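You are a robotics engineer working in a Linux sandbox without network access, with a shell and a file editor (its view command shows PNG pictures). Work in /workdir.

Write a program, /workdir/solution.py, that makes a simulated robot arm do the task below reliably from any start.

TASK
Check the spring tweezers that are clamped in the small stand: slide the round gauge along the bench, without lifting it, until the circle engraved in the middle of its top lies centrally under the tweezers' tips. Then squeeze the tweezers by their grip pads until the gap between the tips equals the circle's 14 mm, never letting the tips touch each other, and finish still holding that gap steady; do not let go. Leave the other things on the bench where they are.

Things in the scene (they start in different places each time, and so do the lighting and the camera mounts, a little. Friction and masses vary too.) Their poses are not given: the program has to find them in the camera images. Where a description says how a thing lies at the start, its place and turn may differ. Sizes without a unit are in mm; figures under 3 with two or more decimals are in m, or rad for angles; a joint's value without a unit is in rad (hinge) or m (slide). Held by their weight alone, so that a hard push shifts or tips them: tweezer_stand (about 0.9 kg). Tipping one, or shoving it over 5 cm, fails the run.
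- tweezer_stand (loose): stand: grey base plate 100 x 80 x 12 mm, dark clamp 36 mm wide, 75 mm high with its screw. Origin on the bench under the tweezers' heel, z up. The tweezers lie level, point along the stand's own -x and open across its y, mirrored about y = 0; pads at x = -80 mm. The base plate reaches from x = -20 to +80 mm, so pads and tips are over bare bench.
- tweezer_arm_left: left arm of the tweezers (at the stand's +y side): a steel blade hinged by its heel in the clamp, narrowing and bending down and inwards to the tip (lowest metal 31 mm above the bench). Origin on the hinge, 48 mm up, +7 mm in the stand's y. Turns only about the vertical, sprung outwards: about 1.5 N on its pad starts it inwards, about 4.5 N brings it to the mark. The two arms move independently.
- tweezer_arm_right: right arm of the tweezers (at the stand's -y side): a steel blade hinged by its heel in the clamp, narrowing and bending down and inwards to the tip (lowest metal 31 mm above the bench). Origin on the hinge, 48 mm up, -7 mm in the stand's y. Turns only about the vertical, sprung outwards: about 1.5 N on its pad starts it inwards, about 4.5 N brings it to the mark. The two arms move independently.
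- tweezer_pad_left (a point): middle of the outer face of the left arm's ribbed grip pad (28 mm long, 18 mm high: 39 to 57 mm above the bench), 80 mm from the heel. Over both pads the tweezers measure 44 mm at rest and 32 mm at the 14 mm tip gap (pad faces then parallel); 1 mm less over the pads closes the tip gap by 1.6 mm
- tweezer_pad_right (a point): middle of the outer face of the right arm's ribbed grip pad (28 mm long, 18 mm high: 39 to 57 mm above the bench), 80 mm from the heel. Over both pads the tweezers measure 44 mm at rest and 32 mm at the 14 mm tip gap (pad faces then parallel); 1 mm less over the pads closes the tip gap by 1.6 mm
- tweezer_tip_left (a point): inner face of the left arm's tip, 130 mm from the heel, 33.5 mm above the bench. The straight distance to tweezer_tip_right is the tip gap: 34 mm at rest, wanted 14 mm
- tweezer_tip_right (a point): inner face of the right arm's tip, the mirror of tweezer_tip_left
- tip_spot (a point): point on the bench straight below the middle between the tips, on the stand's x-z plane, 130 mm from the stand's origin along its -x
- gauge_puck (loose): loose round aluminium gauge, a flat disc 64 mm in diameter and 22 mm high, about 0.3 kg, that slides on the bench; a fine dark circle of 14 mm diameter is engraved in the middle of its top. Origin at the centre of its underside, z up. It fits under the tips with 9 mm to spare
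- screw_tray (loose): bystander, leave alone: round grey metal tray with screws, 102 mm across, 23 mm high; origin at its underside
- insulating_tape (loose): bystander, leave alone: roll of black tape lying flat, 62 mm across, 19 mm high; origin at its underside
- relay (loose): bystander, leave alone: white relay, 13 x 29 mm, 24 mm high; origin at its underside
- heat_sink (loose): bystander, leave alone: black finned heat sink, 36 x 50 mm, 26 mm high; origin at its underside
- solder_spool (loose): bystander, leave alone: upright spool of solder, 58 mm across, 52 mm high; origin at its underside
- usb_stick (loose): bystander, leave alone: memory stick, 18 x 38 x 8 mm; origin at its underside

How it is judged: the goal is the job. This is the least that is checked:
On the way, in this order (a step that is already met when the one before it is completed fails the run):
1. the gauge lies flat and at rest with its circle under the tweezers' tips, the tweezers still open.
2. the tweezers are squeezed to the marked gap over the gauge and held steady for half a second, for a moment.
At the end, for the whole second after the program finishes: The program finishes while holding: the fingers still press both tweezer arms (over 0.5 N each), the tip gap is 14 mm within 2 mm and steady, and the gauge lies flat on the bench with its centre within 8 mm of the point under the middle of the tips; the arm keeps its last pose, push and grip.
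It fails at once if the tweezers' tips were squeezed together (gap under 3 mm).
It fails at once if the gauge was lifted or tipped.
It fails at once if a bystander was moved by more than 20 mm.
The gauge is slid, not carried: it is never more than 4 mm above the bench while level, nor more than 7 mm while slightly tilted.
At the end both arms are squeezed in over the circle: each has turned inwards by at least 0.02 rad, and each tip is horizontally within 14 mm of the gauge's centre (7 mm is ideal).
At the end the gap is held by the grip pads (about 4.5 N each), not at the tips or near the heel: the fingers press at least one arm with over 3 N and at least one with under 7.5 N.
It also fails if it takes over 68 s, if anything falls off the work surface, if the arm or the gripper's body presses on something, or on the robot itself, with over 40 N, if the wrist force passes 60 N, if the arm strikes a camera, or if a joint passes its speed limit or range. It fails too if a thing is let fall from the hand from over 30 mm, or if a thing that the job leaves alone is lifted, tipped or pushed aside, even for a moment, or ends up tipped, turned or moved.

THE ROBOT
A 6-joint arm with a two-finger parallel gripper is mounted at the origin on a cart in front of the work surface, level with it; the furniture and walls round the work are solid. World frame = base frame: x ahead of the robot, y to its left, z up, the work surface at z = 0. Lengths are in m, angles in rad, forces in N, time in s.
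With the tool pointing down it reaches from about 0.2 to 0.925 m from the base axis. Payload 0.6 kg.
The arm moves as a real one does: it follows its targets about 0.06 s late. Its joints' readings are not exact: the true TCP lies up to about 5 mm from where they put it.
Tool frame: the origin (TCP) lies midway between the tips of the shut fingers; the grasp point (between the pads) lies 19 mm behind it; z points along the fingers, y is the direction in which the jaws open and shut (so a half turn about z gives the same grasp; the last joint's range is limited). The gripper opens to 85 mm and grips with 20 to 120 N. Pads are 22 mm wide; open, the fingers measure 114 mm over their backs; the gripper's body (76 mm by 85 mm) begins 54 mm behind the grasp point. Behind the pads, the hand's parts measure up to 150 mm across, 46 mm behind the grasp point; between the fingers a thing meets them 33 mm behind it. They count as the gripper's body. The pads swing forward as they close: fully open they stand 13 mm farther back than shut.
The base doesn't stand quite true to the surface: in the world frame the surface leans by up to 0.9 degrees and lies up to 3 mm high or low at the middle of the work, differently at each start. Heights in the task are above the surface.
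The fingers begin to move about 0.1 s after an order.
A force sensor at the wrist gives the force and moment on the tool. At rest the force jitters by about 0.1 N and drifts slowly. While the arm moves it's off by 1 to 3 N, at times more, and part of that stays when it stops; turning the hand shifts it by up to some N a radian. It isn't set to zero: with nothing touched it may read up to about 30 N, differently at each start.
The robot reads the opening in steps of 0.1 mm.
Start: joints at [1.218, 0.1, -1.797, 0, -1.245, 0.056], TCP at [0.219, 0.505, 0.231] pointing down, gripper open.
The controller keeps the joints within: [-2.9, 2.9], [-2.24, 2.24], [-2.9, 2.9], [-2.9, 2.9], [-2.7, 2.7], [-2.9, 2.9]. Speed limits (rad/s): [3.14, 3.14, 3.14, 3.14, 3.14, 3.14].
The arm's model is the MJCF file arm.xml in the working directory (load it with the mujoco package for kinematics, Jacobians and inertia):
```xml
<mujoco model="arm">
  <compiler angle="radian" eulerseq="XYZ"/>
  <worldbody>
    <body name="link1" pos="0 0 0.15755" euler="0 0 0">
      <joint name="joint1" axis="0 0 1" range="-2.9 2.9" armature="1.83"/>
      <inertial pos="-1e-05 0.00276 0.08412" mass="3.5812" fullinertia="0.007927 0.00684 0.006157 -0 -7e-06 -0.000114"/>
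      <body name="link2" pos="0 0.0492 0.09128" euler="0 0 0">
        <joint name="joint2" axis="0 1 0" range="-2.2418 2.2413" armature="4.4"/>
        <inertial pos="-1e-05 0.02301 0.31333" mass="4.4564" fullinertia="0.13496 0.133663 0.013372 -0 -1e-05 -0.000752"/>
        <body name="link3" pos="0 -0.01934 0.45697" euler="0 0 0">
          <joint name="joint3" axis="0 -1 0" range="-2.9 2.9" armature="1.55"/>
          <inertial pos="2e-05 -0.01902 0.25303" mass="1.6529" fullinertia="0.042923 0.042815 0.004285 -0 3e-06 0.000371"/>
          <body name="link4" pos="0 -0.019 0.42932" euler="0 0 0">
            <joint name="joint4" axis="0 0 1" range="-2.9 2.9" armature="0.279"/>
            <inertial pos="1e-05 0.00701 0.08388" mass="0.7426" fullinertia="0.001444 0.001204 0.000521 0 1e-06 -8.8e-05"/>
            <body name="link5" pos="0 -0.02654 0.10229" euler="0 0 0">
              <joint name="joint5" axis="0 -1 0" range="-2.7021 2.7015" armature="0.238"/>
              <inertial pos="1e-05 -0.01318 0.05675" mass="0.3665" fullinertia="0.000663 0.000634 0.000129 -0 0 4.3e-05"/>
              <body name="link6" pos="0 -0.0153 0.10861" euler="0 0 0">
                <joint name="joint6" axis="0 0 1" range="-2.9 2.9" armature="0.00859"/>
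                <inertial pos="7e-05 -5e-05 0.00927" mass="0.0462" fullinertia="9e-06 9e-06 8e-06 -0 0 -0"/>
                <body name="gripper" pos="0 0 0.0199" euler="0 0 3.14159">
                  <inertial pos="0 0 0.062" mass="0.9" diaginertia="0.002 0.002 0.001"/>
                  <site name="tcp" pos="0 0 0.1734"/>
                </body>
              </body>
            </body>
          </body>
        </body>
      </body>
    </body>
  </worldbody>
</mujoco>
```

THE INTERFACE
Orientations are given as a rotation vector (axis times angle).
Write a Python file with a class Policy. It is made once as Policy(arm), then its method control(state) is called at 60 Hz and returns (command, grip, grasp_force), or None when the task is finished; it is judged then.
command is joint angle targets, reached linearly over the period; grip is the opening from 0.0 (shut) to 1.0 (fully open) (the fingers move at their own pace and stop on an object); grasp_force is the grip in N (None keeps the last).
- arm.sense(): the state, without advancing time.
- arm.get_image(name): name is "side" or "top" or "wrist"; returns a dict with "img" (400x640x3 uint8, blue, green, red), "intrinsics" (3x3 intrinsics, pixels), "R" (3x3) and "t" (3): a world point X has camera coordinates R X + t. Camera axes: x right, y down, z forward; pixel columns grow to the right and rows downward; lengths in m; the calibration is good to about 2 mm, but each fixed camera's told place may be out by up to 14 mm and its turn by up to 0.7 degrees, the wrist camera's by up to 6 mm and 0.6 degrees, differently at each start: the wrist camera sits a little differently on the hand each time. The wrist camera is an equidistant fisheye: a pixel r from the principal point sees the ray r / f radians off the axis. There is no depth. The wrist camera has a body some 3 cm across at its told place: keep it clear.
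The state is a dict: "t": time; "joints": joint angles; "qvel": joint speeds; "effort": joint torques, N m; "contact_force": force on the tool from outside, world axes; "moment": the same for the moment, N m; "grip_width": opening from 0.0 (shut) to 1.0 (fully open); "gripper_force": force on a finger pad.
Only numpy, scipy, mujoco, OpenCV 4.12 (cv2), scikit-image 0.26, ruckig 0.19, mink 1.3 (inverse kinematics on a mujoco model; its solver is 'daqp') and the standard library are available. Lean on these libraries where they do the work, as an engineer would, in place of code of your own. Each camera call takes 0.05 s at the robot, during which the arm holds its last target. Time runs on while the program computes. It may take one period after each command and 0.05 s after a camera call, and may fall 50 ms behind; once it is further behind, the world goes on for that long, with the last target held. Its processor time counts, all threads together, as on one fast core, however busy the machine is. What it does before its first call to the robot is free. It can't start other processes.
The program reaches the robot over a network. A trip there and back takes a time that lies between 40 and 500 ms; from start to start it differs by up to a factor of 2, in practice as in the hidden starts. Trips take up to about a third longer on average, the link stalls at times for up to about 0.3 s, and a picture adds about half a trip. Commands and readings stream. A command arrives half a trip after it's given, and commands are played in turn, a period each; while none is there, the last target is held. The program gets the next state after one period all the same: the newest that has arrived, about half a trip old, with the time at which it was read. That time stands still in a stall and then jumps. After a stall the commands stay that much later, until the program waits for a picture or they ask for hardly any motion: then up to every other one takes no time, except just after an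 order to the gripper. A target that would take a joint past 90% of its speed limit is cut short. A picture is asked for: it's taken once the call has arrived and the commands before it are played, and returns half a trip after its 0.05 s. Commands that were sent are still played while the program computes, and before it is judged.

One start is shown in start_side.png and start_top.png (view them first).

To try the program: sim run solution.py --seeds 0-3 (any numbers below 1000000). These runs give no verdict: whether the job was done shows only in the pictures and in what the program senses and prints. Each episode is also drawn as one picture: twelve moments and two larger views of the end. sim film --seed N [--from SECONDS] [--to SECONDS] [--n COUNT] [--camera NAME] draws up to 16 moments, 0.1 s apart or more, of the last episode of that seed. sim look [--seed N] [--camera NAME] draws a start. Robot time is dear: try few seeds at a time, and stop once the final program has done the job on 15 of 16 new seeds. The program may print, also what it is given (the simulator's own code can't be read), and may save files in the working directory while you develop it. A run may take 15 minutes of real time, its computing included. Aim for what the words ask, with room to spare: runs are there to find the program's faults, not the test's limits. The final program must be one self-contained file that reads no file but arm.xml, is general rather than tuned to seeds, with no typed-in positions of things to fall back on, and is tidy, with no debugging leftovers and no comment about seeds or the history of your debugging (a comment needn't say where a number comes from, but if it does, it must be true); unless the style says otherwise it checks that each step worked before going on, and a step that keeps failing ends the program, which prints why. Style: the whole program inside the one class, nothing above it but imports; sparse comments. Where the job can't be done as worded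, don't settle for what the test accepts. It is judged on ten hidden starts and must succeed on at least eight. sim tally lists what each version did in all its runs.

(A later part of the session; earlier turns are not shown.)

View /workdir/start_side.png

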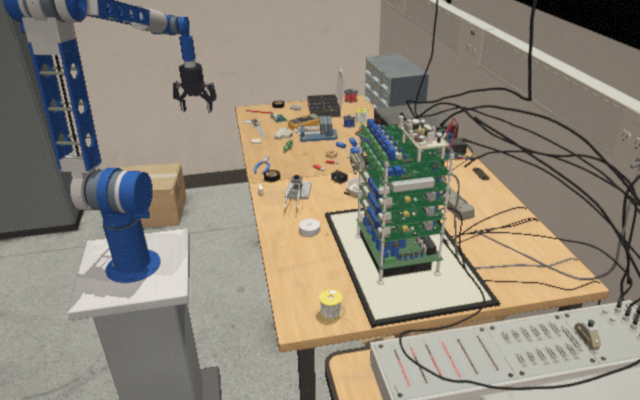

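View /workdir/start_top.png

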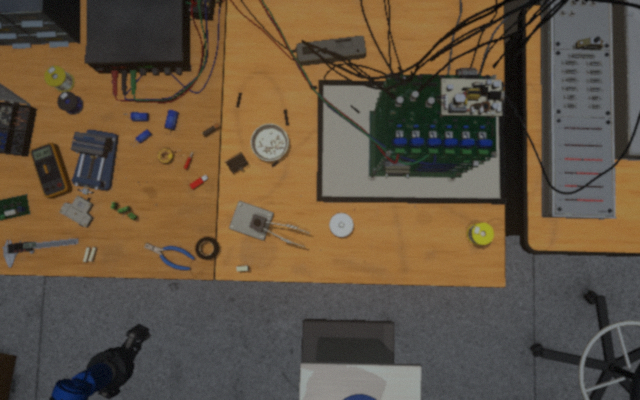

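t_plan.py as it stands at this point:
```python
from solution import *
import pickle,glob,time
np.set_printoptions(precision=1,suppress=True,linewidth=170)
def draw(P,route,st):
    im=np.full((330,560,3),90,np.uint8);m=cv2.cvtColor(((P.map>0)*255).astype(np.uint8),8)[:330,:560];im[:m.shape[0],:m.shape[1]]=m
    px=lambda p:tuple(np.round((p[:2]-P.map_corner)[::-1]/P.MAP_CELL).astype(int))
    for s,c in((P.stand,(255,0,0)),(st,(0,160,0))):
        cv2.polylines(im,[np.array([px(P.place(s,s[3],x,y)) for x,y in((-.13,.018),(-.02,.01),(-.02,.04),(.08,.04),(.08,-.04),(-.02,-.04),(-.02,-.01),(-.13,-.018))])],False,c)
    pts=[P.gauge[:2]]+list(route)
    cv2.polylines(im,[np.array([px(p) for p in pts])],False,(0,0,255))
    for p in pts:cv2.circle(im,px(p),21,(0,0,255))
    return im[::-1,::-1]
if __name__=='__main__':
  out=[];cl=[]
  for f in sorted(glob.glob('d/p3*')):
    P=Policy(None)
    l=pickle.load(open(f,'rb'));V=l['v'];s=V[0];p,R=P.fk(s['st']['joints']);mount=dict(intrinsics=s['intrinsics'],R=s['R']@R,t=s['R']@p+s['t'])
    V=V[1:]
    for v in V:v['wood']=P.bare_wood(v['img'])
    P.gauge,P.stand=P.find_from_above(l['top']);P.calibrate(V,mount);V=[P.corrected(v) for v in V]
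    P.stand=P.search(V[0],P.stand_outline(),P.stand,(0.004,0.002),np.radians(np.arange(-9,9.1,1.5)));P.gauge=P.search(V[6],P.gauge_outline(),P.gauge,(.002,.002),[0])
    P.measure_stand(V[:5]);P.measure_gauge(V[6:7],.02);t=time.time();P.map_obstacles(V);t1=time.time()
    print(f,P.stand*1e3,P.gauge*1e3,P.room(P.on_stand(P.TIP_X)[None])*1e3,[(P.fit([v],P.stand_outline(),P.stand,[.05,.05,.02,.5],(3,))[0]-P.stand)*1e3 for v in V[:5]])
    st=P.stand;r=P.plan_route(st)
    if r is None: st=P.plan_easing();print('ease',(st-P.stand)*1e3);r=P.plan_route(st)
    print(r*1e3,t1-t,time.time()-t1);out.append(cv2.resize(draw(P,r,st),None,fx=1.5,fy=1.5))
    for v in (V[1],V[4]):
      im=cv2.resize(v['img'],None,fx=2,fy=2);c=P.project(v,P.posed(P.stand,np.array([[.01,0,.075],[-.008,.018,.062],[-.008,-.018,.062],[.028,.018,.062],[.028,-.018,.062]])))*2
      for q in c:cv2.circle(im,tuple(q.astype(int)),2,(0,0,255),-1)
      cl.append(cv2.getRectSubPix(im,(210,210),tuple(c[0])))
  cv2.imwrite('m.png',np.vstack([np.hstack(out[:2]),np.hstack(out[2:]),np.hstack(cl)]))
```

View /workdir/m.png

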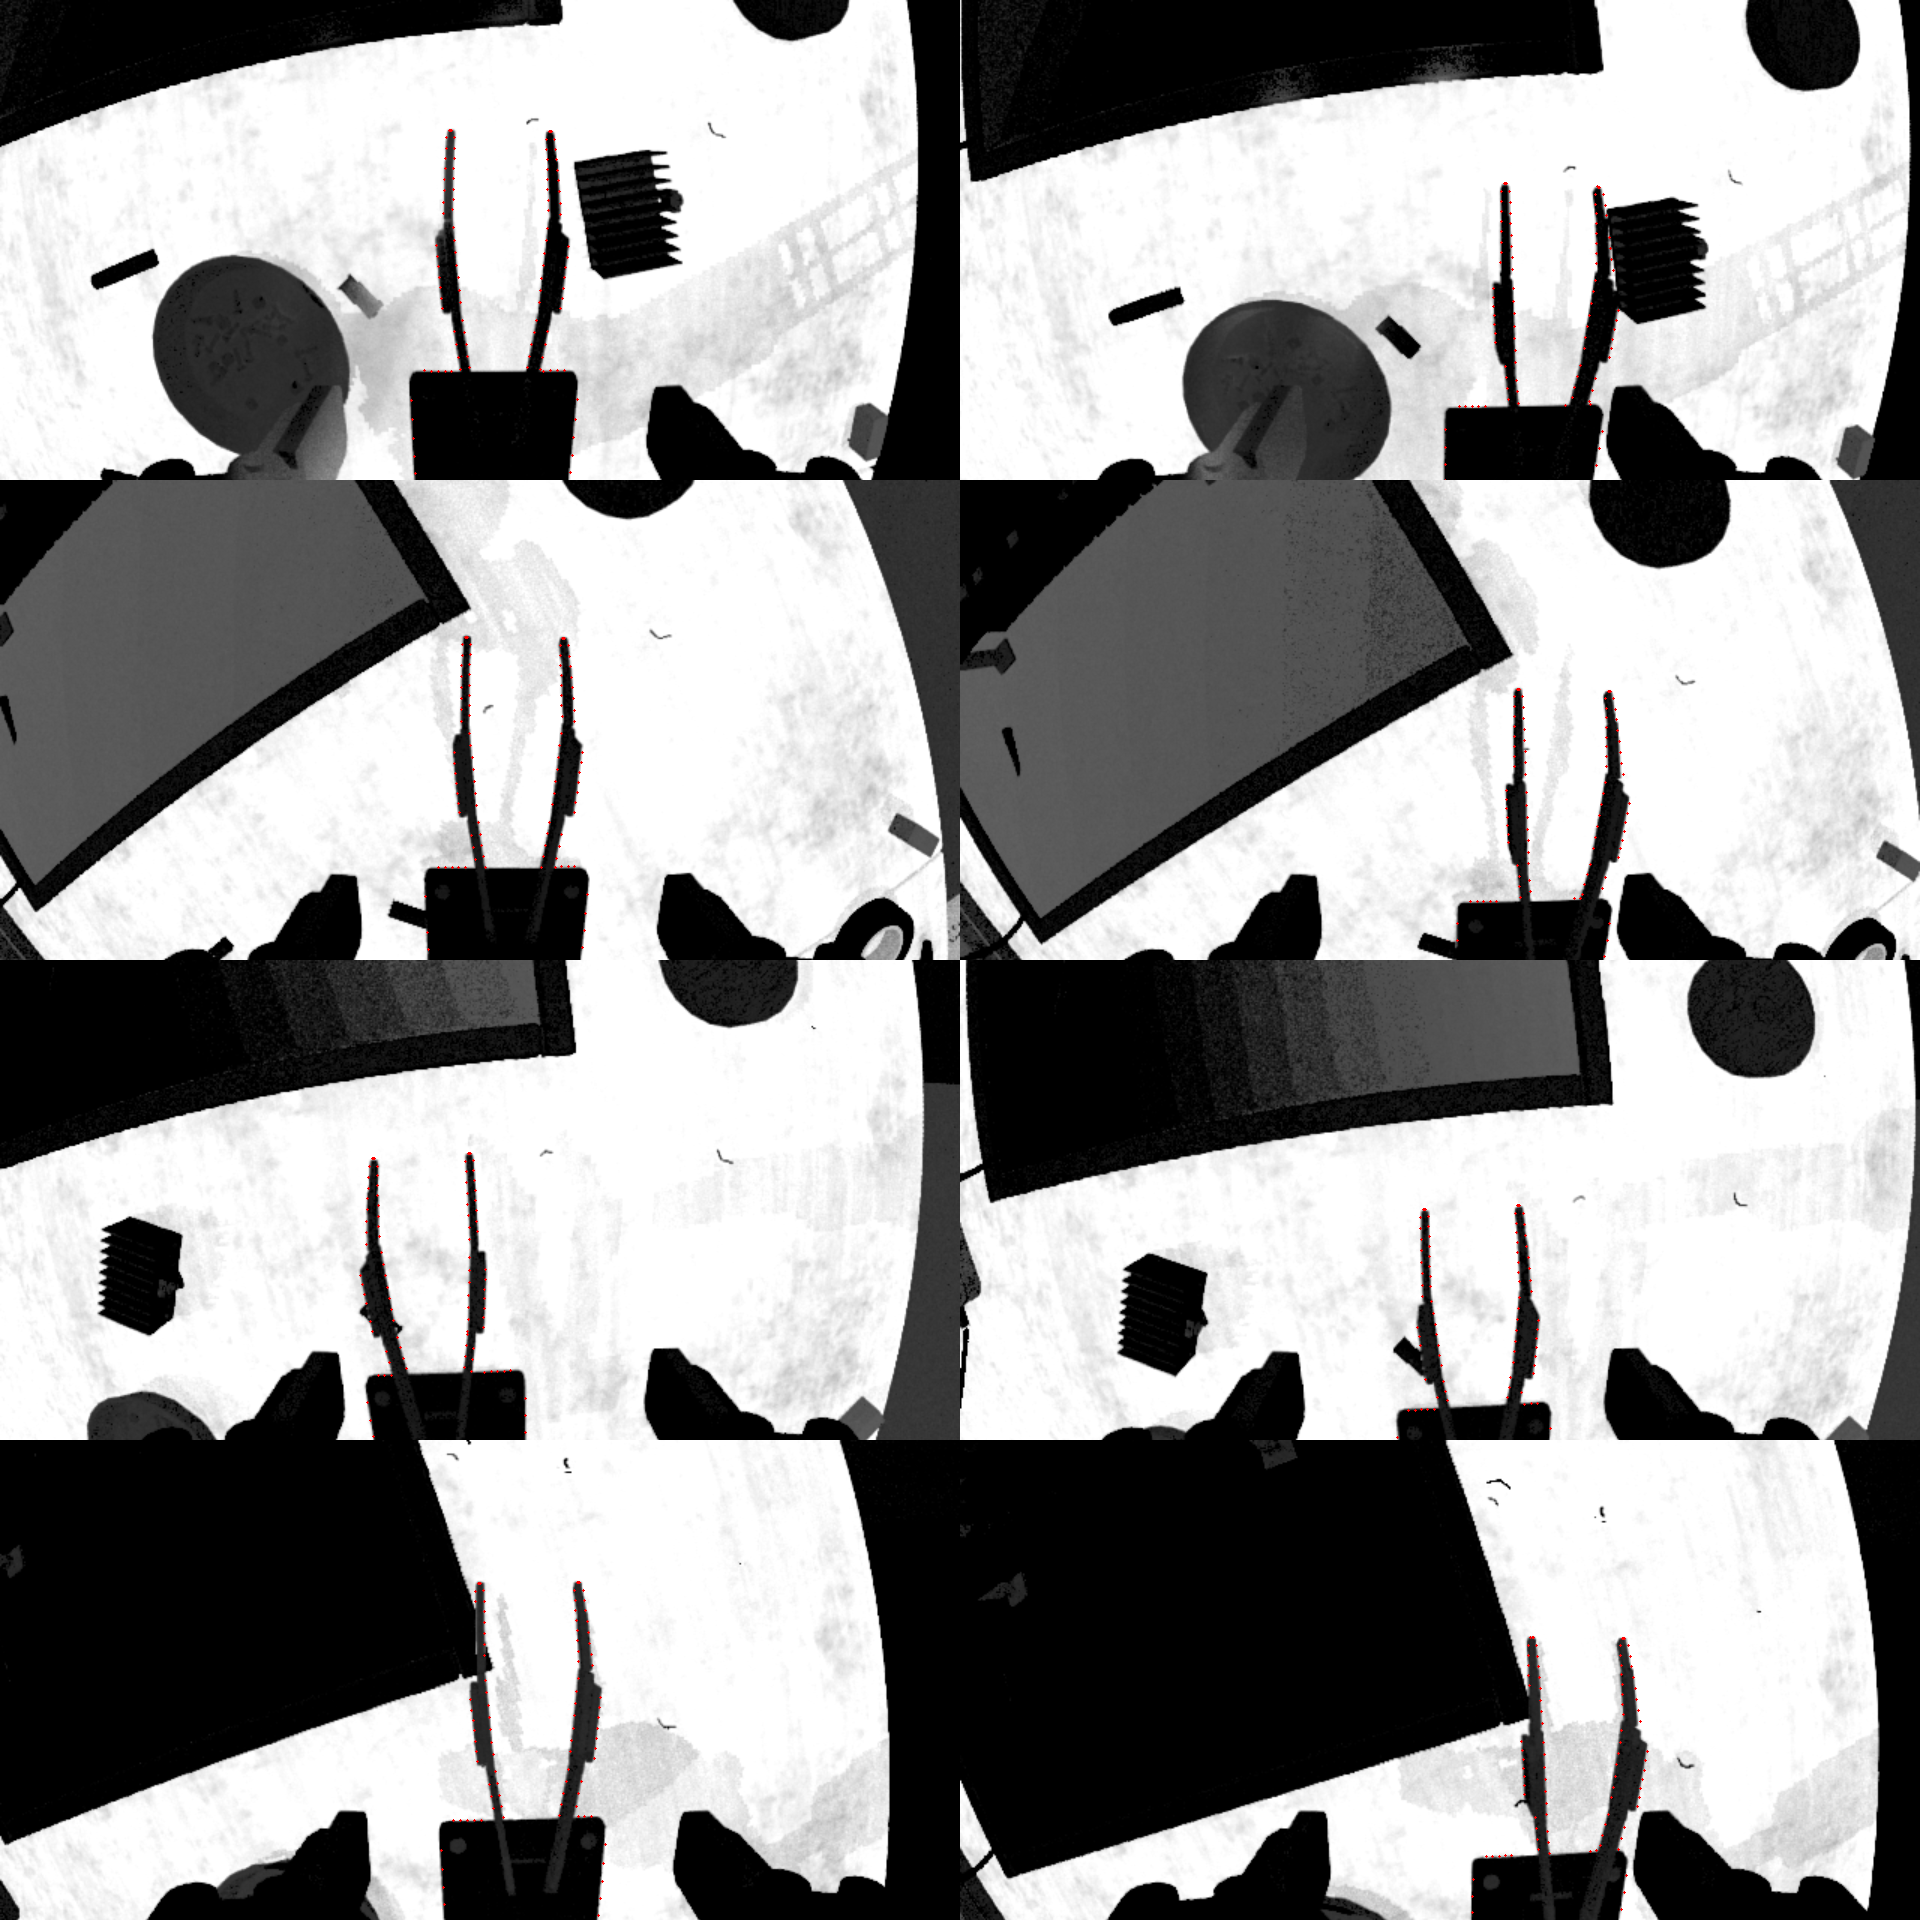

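```bash
cd /workdir; python3 - <<'E'
s=open('t_plan.py').read()
s=s.replace("    if r is None: st=P.plan_easing();print('ease',(st-P.stand)*1e3);r=P.plan_route(st)\n","""    try:
      if r is None: st=P.plan_easing();print('ease',(st-P.stand)*1e3);r=P.plan_route(st)
    except RuntimeError as e:print(e);r=P.on_stand(P.TIP_X)[None]
""")
open('t_plan.py','w').write(s)
E
rm m.png; python3 t_plan.py
```

View /workdir/m.png

```text
d/p3_19.pk [ 621.9  300.4    1.9 1468.2] [458.6  96.3  -0.8  -0. ] [36.3] [array([ 0.2, -0. ,  0.6, -0.7]), array([ 0. ,  0. ,  0.8, -1.1]), array([ 0.2,  0.2, -0.4, -0.4]), array([ 0.2, -0.3, -0.1, -0.9]), array([-0.3, -0.2,  0.2, -2.8])]
other things leave the gauge no room under the tips
[[608.6 171.1]] 0.29943394660949707 1.764543056488037
d/p3_2.pk [ 631.3  256.9    0.4 1054.2] [478.7  91.9  -1.6   0. ] [22.3] [array([ 0.1, -0.4,  1. , -0.9]), array([ 0.2, -0. ,  1.5,  0.9]), array([ 0. , -0.2,  0.5,  1.7]), array([ 0.2, -0.4, -0.1, -3.5]), array([-0.2,  0.1,  0.7, -3.6])]
ease [  -3.     3.     0.  -104.7]
[[552.7 154.2]] 0.31090497970581055 1.0258903503417969
d/p3_25.pk [ 653.4  289.4   -1.1 1508.7] [498.3  79.8   1.4   0. ] [35.6] [array([ 0. ,  0.2, -0.1, -0.5]), array([ 0. ,  0.1,  0.1, -1.6]), array([ 0.3,  0.3, -0.2, -1.6]), array([ 0.5,  0.1, -0.7,  0.5]), array([-0.4, -0.5,  0.5,  0.4])]
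[[547.3 171.2]
 [645.4 159.6]] 0.330183744430542 0.5386669635772705
d/p3_31.pk [ 589.4  218.1    1.6 1287.7] [ 490.  -169.2   -1.8   -0. ] [18.6] [array([ 0.2, -0.3,  0.5, -1.7]), array([0. , 0.1, 0.9, 0.8]), array([ 0. , -0.3,  0.2,  1.2]), array([ 0.1, -0.5,  0.2, -2.8]), array([-0.1,  0.2,  0.3, -4.2])]
ease [  -3.     3.     0.  -139.6]
[[487.5  43.5]
 [533.1 102.5]] 0.3702731132507324 0.967059850692749
```

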